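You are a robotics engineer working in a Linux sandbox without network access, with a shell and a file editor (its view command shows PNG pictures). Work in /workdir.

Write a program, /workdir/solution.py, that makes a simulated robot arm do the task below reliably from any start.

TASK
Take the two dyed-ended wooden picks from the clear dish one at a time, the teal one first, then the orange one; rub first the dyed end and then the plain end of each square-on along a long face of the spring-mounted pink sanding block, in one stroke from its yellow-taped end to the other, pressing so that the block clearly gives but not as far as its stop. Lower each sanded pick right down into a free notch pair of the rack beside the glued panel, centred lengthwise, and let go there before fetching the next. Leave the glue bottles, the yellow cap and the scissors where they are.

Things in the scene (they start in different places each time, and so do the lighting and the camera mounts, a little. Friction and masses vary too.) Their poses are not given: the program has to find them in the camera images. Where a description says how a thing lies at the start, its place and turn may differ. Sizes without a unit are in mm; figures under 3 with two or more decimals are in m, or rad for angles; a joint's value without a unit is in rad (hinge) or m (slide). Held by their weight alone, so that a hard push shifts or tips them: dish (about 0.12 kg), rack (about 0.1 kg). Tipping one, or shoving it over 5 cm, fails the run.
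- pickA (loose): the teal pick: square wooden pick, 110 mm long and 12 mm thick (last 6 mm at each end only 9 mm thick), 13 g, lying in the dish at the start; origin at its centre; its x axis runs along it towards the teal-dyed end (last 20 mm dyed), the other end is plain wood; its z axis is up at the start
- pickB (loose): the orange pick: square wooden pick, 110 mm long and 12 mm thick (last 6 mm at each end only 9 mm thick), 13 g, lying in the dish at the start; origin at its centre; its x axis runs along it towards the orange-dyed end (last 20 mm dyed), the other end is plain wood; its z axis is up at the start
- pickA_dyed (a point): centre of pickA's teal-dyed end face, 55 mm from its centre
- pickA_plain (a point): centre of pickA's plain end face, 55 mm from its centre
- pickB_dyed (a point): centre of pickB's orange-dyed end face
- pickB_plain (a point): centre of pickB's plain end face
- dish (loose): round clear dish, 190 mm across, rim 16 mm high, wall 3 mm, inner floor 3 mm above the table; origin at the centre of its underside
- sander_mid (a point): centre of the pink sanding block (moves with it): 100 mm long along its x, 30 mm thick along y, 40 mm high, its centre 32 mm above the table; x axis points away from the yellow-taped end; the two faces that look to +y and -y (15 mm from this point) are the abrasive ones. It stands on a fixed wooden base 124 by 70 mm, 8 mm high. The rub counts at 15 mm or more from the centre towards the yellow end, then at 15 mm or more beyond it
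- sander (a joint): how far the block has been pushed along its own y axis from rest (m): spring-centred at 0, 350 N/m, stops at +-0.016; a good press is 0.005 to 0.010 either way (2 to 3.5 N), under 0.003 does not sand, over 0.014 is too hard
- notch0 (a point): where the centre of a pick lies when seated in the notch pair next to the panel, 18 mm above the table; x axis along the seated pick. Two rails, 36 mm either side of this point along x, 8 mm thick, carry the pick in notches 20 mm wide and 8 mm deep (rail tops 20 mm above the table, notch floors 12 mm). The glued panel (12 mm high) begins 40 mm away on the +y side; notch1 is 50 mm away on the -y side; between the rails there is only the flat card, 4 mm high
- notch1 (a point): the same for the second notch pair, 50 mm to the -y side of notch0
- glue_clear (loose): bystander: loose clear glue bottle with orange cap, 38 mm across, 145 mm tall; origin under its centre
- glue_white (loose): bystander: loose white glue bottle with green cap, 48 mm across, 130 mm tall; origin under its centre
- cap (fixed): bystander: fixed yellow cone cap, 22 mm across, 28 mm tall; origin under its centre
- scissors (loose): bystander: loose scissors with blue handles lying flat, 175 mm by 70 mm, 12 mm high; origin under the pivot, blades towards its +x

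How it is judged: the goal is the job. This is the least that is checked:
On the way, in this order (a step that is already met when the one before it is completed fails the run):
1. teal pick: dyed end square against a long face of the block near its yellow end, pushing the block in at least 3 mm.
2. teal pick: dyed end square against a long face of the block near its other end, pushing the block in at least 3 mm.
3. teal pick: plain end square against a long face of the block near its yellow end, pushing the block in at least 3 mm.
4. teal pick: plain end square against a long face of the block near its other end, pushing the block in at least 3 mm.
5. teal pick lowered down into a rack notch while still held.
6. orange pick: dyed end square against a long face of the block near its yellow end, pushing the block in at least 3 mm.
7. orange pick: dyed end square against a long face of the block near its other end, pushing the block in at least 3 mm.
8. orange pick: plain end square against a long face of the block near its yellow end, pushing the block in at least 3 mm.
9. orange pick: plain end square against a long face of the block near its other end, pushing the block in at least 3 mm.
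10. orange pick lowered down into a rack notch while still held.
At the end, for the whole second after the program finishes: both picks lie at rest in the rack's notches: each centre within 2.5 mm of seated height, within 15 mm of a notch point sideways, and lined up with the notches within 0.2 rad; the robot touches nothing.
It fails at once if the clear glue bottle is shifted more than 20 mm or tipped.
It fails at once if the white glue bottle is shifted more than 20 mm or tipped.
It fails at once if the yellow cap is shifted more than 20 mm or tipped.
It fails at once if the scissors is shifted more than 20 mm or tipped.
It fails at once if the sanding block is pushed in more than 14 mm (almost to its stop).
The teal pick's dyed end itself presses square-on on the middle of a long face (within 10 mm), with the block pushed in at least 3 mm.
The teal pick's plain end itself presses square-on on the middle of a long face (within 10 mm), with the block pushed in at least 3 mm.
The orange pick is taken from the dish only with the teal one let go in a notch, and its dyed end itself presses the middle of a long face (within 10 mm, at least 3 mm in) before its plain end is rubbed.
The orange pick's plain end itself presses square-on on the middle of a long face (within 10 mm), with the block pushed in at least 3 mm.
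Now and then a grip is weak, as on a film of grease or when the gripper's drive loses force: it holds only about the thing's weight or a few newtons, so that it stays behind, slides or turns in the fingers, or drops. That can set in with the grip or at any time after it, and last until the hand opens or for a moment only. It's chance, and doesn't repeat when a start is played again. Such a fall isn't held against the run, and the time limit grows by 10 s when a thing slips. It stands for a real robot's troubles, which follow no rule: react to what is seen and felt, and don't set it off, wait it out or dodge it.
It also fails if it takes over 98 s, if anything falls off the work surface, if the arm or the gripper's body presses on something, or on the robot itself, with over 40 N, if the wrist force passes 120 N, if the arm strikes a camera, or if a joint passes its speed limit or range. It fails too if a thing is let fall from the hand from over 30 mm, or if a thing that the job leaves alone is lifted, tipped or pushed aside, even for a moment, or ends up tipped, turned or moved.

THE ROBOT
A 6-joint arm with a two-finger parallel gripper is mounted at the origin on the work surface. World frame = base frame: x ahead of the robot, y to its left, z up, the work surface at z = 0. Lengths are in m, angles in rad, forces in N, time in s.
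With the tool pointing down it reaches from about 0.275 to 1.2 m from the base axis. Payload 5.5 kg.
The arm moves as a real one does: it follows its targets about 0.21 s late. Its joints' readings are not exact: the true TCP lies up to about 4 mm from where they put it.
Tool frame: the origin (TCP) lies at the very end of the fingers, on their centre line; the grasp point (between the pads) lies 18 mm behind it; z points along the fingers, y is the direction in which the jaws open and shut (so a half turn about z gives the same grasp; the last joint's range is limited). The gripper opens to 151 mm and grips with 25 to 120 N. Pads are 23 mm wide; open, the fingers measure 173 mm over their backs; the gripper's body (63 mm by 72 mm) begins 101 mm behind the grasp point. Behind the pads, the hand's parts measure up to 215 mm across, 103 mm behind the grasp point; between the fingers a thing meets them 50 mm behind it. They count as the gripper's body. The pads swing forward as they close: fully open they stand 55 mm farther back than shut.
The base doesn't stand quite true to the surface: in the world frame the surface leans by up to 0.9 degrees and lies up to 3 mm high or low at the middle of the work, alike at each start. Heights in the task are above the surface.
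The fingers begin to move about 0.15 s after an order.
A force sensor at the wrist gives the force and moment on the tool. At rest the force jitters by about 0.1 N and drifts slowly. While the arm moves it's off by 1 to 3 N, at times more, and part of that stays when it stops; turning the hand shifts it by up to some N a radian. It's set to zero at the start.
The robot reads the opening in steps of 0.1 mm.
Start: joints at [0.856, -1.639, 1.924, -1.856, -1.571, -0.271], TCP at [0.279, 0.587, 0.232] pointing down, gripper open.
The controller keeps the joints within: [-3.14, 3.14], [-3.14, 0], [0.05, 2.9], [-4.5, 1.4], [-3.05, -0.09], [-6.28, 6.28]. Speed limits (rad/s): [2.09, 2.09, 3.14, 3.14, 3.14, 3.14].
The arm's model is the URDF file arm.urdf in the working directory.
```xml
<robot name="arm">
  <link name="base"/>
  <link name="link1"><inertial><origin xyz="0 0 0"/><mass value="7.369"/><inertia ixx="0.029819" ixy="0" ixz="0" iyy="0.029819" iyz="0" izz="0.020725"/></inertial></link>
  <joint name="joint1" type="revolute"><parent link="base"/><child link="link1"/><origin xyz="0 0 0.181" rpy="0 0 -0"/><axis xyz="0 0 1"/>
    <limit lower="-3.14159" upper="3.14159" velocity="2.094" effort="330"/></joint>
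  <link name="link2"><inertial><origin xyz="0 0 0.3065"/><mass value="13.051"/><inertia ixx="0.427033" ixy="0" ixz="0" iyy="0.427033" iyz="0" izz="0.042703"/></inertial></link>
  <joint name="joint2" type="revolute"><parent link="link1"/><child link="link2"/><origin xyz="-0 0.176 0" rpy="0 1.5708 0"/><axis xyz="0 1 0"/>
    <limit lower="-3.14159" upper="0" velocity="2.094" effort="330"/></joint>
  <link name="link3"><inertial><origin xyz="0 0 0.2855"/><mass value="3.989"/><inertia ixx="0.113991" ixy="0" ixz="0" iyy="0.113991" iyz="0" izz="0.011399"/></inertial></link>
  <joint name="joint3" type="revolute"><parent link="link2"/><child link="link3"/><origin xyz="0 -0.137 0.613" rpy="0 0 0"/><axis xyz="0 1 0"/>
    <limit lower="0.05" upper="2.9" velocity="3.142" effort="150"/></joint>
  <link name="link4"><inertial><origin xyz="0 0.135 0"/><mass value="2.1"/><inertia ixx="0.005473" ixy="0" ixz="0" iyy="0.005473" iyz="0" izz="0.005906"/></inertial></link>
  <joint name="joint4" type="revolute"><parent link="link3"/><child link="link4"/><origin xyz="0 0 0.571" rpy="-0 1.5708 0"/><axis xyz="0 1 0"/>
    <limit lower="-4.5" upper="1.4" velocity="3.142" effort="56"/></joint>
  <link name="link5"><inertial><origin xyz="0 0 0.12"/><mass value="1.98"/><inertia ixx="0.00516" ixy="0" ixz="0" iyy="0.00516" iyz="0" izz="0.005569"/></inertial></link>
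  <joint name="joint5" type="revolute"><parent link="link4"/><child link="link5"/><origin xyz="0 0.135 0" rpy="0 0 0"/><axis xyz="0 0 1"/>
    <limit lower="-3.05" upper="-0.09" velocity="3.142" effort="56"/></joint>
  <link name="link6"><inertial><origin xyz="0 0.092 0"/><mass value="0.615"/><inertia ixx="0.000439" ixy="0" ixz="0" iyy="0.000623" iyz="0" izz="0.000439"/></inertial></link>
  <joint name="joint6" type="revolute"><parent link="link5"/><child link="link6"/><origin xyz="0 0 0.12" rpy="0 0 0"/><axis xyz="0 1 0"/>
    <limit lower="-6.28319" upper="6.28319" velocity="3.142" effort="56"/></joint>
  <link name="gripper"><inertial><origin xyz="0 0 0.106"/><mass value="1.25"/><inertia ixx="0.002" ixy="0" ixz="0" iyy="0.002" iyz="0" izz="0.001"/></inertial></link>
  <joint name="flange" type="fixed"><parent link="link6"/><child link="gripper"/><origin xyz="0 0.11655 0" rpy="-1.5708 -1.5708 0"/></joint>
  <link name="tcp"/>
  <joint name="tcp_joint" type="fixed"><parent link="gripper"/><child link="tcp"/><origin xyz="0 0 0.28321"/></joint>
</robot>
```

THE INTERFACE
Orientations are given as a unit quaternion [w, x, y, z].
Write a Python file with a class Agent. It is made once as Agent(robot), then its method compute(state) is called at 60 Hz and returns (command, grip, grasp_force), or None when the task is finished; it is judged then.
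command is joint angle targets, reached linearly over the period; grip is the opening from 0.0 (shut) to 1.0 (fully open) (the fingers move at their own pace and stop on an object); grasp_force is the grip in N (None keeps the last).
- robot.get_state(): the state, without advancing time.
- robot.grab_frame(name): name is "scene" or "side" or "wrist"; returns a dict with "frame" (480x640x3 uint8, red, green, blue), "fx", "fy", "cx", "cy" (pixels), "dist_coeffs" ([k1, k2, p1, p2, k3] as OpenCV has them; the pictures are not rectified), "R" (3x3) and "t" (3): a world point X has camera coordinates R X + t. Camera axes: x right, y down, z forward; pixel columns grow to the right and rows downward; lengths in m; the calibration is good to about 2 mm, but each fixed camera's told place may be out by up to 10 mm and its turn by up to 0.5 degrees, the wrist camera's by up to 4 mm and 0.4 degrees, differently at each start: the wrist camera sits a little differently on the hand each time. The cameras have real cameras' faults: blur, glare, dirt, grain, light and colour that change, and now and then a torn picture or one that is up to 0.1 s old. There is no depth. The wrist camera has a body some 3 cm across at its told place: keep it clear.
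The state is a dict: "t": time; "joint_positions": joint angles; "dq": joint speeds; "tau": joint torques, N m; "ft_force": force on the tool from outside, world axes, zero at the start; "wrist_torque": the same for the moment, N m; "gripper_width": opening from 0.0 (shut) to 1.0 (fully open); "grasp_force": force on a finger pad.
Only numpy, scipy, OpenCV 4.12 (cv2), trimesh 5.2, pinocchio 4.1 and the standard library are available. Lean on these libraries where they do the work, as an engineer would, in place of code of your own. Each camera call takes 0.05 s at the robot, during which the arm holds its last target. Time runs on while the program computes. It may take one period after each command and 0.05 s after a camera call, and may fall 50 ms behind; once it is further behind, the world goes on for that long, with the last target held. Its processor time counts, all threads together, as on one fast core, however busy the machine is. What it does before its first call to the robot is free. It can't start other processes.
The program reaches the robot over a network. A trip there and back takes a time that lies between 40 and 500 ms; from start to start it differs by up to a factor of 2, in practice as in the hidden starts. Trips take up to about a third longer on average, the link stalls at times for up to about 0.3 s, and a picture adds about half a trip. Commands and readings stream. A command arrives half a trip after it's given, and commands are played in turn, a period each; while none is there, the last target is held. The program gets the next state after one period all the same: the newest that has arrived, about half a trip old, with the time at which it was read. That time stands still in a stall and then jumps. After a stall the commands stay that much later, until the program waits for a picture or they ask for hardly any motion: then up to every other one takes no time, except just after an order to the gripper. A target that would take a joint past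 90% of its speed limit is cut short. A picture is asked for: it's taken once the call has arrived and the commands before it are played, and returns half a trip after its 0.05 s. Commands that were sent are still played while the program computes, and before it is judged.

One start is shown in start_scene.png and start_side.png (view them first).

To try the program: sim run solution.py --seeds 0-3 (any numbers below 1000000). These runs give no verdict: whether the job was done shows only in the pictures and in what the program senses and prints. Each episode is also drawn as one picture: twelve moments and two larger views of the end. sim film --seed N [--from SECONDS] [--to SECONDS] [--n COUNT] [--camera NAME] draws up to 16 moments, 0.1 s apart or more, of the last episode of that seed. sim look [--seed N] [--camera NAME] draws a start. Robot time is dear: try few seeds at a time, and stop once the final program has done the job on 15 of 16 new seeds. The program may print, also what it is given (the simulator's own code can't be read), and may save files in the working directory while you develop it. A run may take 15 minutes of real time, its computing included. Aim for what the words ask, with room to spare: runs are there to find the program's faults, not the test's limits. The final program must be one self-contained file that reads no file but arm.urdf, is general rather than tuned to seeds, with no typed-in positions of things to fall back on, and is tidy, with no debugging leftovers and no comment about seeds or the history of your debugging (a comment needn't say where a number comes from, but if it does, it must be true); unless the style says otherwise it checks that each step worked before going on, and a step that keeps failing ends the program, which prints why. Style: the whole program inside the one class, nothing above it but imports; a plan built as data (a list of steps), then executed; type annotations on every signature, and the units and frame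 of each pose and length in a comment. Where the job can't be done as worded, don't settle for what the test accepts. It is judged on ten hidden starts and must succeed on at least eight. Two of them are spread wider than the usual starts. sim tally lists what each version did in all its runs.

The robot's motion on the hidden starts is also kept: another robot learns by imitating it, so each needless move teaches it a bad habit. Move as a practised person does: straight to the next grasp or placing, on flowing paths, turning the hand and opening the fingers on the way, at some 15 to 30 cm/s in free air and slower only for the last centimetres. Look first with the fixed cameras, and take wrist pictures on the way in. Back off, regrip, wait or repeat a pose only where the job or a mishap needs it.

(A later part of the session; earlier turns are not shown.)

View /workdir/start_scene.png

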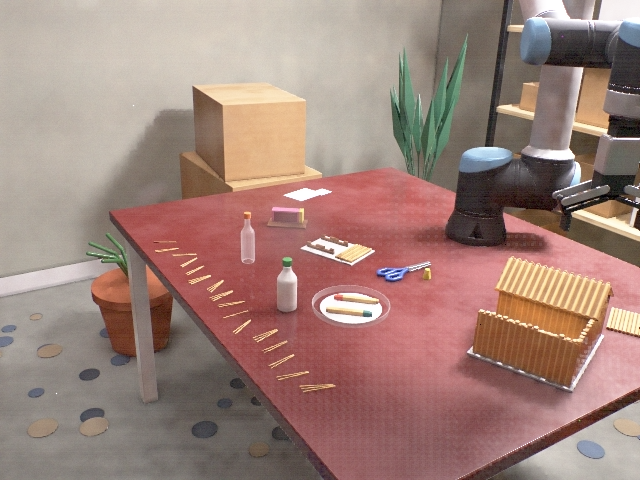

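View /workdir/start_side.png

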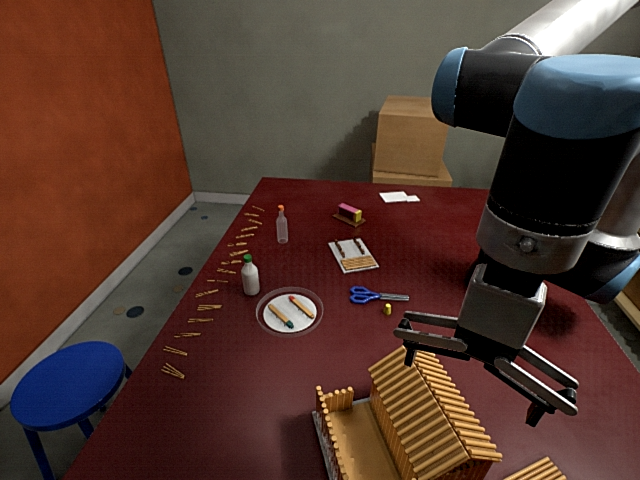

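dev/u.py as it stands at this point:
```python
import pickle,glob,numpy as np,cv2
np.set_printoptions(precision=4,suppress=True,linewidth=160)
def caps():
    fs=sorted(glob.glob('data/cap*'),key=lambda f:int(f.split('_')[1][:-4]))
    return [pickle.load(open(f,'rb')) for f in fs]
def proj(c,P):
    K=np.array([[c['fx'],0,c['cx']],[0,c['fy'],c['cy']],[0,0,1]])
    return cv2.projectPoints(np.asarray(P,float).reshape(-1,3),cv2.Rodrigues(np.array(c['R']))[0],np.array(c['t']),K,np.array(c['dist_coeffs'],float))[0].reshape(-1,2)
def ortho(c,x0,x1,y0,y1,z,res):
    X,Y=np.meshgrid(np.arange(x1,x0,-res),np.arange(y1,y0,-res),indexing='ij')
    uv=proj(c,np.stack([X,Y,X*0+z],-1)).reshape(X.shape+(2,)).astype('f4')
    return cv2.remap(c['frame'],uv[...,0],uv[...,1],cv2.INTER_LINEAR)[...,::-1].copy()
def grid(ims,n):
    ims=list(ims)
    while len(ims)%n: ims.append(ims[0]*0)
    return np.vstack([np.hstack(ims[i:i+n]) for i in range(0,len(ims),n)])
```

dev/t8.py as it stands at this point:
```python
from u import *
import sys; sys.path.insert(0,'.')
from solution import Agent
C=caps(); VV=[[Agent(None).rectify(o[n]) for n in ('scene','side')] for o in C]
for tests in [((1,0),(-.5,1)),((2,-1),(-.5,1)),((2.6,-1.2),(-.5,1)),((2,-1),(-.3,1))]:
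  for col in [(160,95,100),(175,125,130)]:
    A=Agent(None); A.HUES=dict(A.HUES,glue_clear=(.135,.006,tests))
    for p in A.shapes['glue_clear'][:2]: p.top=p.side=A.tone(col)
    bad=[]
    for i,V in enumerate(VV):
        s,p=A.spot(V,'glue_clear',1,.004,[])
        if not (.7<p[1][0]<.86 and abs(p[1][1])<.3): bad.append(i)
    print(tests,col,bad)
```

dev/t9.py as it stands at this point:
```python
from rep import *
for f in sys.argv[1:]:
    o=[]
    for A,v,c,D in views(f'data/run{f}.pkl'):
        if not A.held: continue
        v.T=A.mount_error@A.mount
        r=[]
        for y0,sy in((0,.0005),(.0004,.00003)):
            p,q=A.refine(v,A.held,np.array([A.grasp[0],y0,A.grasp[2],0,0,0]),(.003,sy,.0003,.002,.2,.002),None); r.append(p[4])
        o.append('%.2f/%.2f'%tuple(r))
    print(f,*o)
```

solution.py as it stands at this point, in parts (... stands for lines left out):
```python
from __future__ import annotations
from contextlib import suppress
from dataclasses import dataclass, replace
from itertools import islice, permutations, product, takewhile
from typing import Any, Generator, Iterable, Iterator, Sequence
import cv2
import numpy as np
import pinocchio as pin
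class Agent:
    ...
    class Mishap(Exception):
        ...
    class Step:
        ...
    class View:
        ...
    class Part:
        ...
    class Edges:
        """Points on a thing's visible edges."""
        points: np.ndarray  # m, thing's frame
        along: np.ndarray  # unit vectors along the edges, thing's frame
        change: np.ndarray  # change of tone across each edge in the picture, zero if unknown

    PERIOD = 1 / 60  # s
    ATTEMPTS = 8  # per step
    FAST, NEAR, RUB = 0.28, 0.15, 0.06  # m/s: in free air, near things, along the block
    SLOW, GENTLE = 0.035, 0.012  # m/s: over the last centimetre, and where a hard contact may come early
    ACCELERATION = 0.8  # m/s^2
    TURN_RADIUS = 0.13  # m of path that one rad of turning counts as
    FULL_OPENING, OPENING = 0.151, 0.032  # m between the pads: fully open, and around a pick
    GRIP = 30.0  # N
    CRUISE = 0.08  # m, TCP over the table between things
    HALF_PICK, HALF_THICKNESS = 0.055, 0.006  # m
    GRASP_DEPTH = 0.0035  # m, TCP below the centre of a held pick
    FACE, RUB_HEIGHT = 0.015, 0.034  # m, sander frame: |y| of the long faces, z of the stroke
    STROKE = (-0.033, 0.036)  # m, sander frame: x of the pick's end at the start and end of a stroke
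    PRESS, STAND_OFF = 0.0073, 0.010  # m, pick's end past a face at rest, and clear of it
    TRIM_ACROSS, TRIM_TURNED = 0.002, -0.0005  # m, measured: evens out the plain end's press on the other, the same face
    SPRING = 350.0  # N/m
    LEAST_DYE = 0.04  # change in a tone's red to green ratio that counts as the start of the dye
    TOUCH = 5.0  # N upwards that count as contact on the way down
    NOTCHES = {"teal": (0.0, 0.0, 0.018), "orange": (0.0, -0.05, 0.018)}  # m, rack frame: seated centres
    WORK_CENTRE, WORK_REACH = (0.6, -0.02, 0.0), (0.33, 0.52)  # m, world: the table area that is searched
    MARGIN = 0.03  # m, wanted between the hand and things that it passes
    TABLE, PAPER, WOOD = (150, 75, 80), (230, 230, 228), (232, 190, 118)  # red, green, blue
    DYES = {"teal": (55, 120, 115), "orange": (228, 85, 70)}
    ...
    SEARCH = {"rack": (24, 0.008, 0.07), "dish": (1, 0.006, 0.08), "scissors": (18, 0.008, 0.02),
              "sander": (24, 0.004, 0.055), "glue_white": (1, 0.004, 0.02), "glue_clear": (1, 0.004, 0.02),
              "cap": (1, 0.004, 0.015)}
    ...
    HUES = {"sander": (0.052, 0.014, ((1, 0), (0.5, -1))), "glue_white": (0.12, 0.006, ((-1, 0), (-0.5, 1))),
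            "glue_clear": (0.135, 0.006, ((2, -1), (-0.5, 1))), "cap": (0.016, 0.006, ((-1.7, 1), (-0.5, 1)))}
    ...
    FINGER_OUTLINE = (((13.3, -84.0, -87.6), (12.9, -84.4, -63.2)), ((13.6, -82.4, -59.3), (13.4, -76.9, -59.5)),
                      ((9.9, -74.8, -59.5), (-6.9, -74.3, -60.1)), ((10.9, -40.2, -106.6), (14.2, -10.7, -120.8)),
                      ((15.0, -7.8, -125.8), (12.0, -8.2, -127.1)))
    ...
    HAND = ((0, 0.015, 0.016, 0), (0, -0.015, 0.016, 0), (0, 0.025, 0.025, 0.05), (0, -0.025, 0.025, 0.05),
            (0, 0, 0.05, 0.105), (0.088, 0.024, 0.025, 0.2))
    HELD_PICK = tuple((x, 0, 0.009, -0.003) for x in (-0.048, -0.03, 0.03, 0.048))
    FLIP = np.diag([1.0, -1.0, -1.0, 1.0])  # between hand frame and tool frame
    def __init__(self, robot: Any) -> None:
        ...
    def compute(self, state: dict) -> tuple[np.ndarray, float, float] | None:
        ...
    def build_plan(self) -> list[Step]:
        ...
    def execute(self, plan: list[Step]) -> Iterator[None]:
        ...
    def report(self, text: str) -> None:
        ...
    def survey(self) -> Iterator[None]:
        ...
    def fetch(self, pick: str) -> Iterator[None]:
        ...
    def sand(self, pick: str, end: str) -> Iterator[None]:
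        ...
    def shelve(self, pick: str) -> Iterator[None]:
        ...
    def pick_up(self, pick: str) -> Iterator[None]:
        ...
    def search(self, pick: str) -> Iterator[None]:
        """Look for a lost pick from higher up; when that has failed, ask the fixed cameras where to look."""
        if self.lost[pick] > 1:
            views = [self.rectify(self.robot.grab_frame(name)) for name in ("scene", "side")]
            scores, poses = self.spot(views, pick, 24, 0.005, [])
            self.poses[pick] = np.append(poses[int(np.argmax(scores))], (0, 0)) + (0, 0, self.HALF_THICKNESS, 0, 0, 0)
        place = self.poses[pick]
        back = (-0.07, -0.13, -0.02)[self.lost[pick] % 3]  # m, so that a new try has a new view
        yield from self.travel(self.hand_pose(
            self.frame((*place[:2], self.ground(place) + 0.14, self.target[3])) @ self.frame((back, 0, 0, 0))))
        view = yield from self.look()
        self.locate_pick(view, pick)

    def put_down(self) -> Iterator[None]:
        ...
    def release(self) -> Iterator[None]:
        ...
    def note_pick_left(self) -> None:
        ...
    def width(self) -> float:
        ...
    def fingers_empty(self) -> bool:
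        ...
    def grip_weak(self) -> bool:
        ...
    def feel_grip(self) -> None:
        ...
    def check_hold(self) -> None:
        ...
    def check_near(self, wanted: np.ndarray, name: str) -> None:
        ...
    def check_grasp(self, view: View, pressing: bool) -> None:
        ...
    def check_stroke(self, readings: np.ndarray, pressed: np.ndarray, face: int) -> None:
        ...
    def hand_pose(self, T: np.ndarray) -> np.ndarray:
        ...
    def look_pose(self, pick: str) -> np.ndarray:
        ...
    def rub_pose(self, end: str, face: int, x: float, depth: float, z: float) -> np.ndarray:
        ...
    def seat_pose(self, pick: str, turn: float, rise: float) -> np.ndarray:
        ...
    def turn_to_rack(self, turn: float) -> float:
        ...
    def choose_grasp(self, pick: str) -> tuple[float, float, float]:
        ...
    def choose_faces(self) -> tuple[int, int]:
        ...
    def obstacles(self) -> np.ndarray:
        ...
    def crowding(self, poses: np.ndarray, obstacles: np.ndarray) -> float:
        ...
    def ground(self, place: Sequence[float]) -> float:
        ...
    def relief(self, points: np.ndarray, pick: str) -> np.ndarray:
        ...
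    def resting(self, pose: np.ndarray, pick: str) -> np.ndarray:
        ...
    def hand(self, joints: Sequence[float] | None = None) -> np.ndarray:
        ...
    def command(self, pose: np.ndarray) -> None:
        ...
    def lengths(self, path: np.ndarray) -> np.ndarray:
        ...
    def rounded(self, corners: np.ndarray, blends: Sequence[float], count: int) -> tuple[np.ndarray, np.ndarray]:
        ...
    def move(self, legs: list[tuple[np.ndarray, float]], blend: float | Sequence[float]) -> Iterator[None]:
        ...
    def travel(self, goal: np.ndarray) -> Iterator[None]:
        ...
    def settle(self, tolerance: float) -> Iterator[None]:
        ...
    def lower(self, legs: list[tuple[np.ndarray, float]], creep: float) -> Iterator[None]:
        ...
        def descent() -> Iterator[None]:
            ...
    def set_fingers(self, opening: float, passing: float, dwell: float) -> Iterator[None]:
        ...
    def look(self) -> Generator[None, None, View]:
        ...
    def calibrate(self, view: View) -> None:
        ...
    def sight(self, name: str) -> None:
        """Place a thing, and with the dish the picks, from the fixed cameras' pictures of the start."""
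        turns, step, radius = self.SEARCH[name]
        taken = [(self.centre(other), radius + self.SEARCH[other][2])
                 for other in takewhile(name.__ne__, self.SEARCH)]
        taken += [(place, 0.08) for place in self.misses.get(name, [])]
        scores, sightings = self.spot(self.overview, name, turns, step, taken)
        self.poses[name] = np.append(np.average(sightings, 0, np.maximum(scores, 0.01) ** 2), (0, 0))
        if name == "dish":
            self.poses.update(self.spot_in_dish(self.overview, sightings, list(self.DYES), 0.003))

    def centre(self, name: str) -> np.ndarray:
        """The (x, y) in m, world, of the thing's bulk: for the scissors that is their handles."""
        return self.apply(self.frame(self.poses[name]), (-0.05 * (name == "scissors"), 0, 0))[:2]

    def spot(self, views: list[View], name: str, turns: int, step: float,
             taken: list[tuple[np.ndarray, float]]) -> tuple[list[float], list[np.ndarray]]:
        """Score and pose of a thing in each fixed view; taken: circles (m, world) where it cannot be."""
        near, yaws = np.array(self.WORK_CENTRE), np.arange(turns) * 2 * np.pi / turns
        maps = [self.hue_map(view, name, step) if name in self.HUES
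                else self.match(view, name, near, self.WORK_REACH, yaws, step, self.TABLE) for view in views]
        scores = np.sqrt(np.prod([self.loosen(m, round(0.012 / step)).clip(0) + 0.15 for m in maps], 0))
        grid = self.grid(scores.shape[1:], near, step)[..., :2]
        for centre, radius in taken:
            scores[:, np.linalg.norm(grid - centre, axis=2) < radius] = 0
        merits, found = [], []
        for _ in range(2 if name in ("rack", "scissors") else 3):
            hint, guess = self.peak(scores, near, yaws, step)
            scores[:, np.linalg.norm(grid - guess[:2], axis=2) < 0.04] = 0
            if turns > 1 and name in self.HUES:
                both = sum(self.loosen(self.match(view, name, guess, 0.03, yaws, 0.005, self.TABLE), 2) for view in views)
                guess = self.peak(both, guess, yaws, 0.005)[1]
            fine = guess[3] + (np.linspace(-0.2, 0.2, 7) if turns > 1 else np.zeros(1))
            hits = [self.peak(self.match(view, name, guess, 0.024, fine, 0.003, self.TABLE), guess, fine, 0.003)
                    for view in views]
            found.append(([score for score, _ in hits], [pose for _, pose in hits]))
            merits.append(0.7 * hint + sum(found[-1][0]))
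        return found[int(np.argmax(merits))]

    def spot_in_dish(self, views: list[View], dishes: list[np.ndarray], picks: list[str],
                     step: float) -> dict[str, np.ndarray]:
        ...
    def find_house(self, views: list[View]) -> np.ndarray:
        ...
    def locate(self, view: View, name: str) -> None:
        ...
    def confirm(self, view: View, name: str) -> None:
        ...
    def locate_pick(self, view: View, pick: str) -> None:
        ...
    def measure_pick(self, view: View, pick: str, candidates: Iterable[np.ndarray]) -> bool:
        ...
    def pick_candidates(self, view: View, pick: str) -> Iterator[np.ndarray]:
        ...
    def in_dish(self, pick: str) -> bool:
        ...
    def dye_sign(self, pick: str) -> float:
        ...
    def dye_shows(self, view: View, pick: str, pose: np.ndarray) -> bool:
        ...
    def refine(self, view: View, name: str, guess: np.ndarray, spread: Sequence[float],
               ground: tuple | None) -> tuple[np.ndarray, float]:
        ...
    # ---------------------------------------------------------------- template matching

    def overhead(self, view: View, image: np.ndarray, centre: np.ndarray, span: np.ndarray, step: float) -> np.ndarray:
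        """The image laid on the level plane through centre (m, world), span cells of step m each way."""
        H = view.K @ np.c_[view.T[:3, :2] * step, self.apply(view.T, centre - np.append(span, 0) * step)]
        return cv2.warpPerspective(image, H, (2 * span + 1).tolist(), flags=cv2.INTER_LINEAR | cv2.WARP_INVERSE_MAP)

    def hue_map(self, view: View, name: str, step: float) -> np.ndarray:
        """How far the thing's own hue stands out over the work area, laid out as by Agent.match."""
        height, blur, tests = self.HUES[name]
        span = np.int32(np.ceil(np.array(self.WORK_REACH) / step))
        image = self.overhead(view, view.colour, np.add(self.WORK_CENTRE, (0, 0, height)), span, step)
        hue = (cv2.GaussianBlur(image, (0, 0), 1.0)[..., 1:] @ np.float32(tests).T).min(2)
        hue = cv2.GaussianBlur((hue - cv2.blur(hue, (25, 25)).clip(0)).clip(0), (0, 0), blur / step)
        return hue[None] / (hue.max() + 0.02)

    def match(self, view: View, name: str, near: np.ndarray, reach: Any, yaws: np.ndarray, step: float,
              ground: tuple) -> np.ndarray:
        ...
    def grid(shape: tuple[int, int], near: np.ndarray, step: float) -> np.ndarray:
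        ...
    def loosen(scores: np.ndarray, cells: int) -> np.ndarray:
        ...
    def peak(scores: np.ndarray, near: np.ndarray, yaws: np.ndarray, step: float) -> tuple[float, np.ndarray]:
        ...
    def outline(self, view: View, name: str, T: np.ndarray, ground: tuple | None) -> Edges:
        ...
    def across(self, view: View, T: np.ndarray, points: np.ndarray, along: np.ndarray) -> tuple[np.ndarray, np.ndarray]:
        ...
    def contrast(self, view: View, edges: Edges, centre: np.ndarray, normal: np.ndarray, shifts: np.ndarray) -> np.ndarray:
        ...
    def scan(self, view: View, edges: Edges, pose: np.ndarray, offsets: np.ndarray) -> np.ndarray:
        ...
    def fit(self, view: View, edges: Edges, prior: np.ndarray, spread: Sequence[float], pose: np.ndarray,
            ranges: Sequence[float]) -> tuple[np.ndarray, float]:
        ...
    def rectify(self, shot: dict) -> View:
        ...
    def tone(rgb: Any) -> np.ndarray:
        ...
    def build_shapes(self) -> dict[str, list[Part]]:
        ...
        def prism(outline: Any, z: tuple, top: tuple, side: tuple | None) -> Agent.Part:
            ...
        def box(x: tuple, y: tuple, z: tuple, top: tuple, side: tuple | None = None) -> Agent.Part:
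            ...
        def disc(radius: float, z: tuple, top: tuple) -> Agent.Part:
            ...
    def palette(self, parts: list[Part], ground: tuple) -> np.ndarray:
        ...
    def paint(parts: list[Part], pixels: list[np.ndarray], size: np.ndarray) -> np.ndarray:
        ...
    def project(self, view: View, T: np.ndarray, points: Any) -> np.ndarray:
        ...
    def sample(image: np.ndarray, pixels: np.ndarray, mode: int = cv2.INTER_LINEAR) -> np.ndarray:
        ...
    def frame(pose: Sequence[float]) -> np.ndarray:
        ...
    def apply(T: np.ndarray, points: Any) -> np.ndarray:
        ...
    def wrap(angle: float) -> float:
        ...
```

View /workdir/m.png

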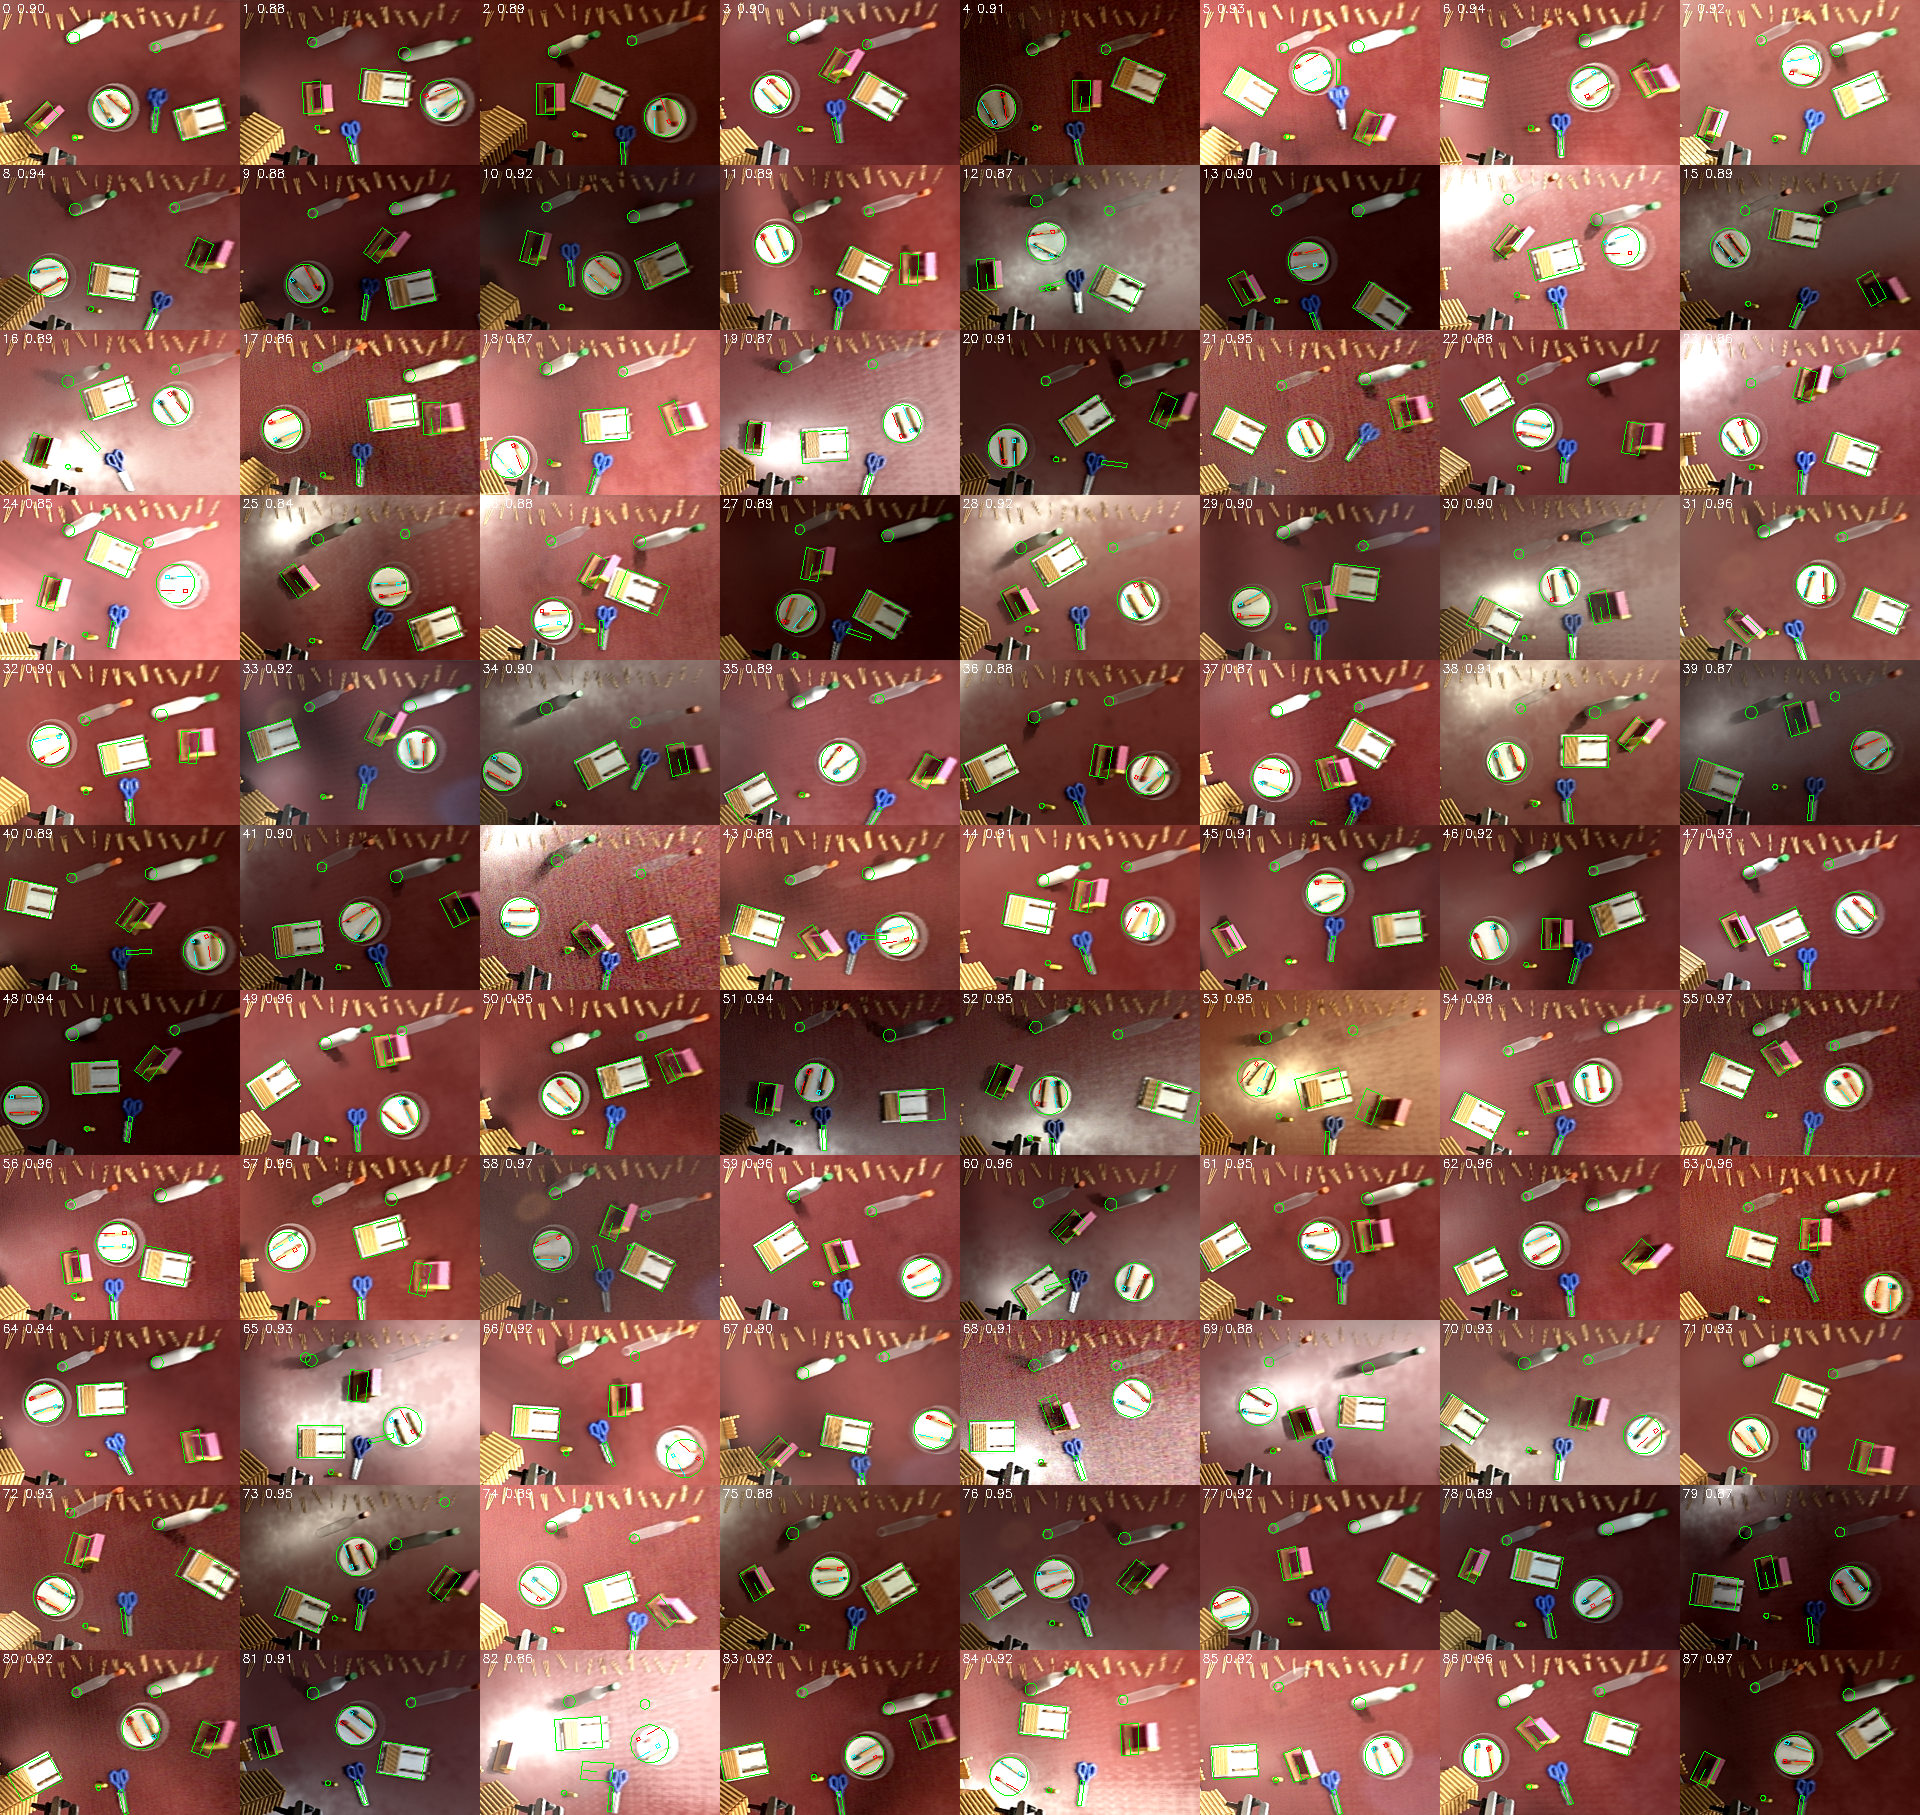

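```bash
cd /workdir; cat > dev/t8.py <<'E'
from u import *
import sys; sys.path.insert(0,'.')
from solution import Agent
A=Agent(None); C=caps(); out=[]
P=pickle.load(open(f'data/run14853.pkl','rb'))['pics']; C.append({c['name']:c for c in P[:3]})
for i,name in ((80,'sander'),(65,'glue_clear'),(73,'glue_clear'),(75,'glue_clear')):
    V=[A.rectify(C[i][n]) for n in ('scene','side')]
    for v,n in zip(V,('scene','side')):
        h=A.hue_map(v,name,.004)[0]
        im=A.overhead(v,C[i][n]['frame'],np.array([.6,-.02,A.HUES[name][0]]),np.int32(np.ceil(np.array(A.WORK_REACH)/.004)),.004)[...,::-1]
        out+= [im,cv2.cvtColor(np.uint8(h*255),cv2.COLOR_GRAY2BGR)]
cv2.imwrite('m.png',cv2.resize(grid(out,8),None,fx=1.4,fy=1.4))
E
python dev/t8.py
```

View /workdir/m.png

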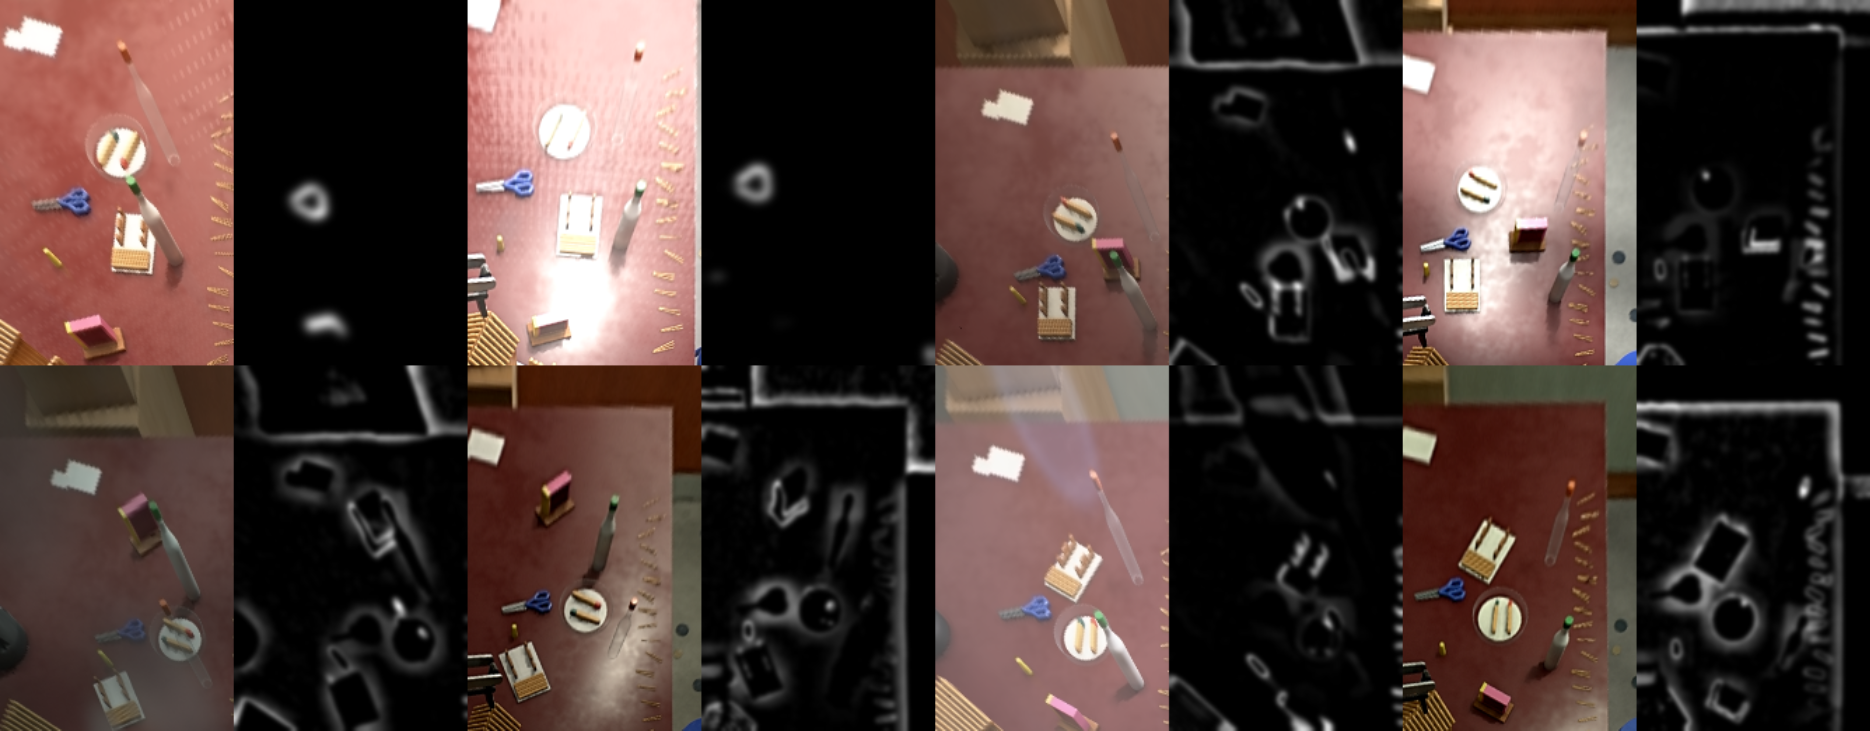

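```bash
cd /workdir; python - <<'E'
s=open('solution.py').read()
def R(a,b):
    global s
    assert s.count(a)==1,a
    s=s.replace(a,b)
def SEC(a,b,new):
    global s
    i=s.index(a); j=s.index(b,i); s=s[:i]+new+s[j:]
SEC("        taken = [(self.centre(other)","        self.poses[name] = np.append(np.average",'''        earlier = list(takewhile(name.__ne__, self.SEARCH))
        taken = [(self.centre(other), radius + self.SEARCH[other][2]) for other in earlier]
        taken += [(place, 0.08) for place in self.misses.get(name, [])]
        scores, sightings = self.spot(self.overview, name, turns, step, taken, earlier)
''')
R("self.spot(views, pick, 24, 0.005, [])","self.spot(views, pick, 24, 0.005, [], [])")
SEC("    def spot(self","            if turns > 1 and name in self.HUES",'''    def spot(self, views: list[View], name: str, turns: int, step: float, taken: list[tuple[np.ndarray, float]],
             others: list[str]) -> tuple[list[float], list[np.ndarray]]:
        """Score and pose of a thing in each fixed view, searched on a grid of step m.

        It is not in the taken circles (m, world), and hues that the others account for count less.
        """
        near, yaws = np.array(self.WORK_CENTRE), np.arange(turns) * 2 * np.pi / turns
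        maps = [self.hue_map(view, name, step, others) if name in self.HUES
                else self.match(view, name, near, self.WORK_REACH, yaws, step, self.TABLE) for view in views]
        maps = [self.loosen(m, round(0.012 / step)).clip(0) for m in maps]
        scores = np.sqrt((maps[0] + 0.15) * (maps[1] + 0.15))
        grid = self.grid(scores.shape[1:], near, step)[..., :2]
        free = np.ones(scores.shape[1:])
        for centre, radius in taken:
            free[np.linalg.norm(grid - centre, axis=2) < radius] = 0
        merits, found = [], []
        for lead in [scores] * (2 if turns > 1 else 4) + (maps if name in self.HUES else []):
            guess = self.peak(lead * free, near, yaws, step)[1]
            distance = np.linalg.norm(grid - guess[:2], axis=2)
            hint = scores[:, distance < step].max()
            free[distance < 0.04] = 0
''')
R("def hue_map(self, view: View, name: str, step: float)","def hue_map(self, view: View, name: str, step: float, others: list[str])")
R("""        image = self.overhead(view, view.colour, np.add(self.WORK_CENTRE, (0, 0, height)), span, step)
""","""        weight = np.ones(view.clear.shape, np.float32)
        for other in others:
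            corners = np.vstack([part.corners for part in self.shapes[other]])
            hull = cv2.convexHull(np.int32(self.project(view, self.frame(self.poses[other]), corners)))
            cv2.fillConvexPoly(weight, hull, self.SOFT)
        image, weight = (self.overhead(view, layer, np.add(self.WORK_CENTRE, (0, 0, height)), span, step)
                         for layer in (view.colour, cv2.erode(weight, np.ones((9, 9)))))
""")
R("(hue - cv2.blur(hue, (25, 25)).clip(0)).clip(0), (0, 0)","weight * (hue - cv2.blur(hue, (25, 25)).clip(0)).clip(0), (0, 0)")
R("    ATTEMPTS =","    SOFT = 0.4\n    HW = 0.7\n    ATTEMPTS =")
R("0.7 * hint","self.HW * hint")
open('solution.py','w').write(s)
E
cat > dev/t8.py <<'E'
from u import *
import sys,time; sys.path.insert(0,'.')
from solution import Agent
from multiprocessing import Pool
C=caps()
for f in (14851,14852,14853,14855,17004,19001,19159,19632):
    P=pickle.load(open(f'data/run{f}.pkl','rb'))['pics']; C.append({c['name']:c for c in P[:3]})
opts=[(.4,.7),(.4,.3),(.4,1.2),(.2,.7),(.7,.7)]
def one(i):
    A=Agent(None); A.overview=[A.rectify(C[i][n]) for n in ('scene','side')]; r=[]
    for n in ('rack','dish','scissors'): A.sight(n)
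    for A.SOFT,A.HW in opts:
        for n in ('sander','glue_white','glue_clear','cap'): A.sight(n)
        r.append({k:v.copy() for k,v in A.poses.items()})
    return r
with Pool(4) as p: RR=p.map(one,range(len(C)))
for j,o in enumerate(opts):
    bad={'s':[],'w':[],'c':[],'cap':[]}
    for i,r in enumerate(RR):
        P=r[j]; b=lambda p:.66<p[0]<.86 and abs(p[1])<.3
        if np.cos(P['sander'][3])<.6 or np.linalg.norm(P['sander'][:2]-np.median([x['sander'][:2] for x in r],0))>.02: bad['s'].append(i)
        if not b(P['glue_white']): bad['w'].append(i)
        if not b(P['glue_clear']) or abs(P['glue_clear'][1]-P['glue_white'][1])<.15: bad['c'].append(i)
        if not(.27<P['cap'][0]<.48 and .0<P['cap'][1]<.22): bad['cap'].append(i)
    print(o,bad,RR[82][j]['sander'][:4])
E
OMP_NUM_THREADS=1 python dev/t8.py
```

```text
(0.4, 0.7) {'s': [42, 68], 'w': [], 'c': [15, 32, 73], 'cap': [60]} [0.5027 0.3763 0.     6.0214]
(0.4, 0.3) {'s': [68], 'w': [], 'c': [15, 32, 73], 'cap': [60]} [0.5027 0.3763 0.     6.0214]
(0.4, 1.2) {'s': [42, 68, 85], 'w': [], 'c': [15, 32, 73], 'cap': [60]} [0.5027 0.3763 0.     6.0214]
(0.2, 0.7) {'s': [68], 'w': [], 'c': [5, 15, 17, 32, 57, 60, 63, 73, 80], 'cap': [60]} [0.5027 0.3763 0.     6.0214]
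(0.7, 0.7) {'s': [68], 'w': [], 'c': [73], 'cap': [60]} [0.503  0.3765 0.     6.0214]
```

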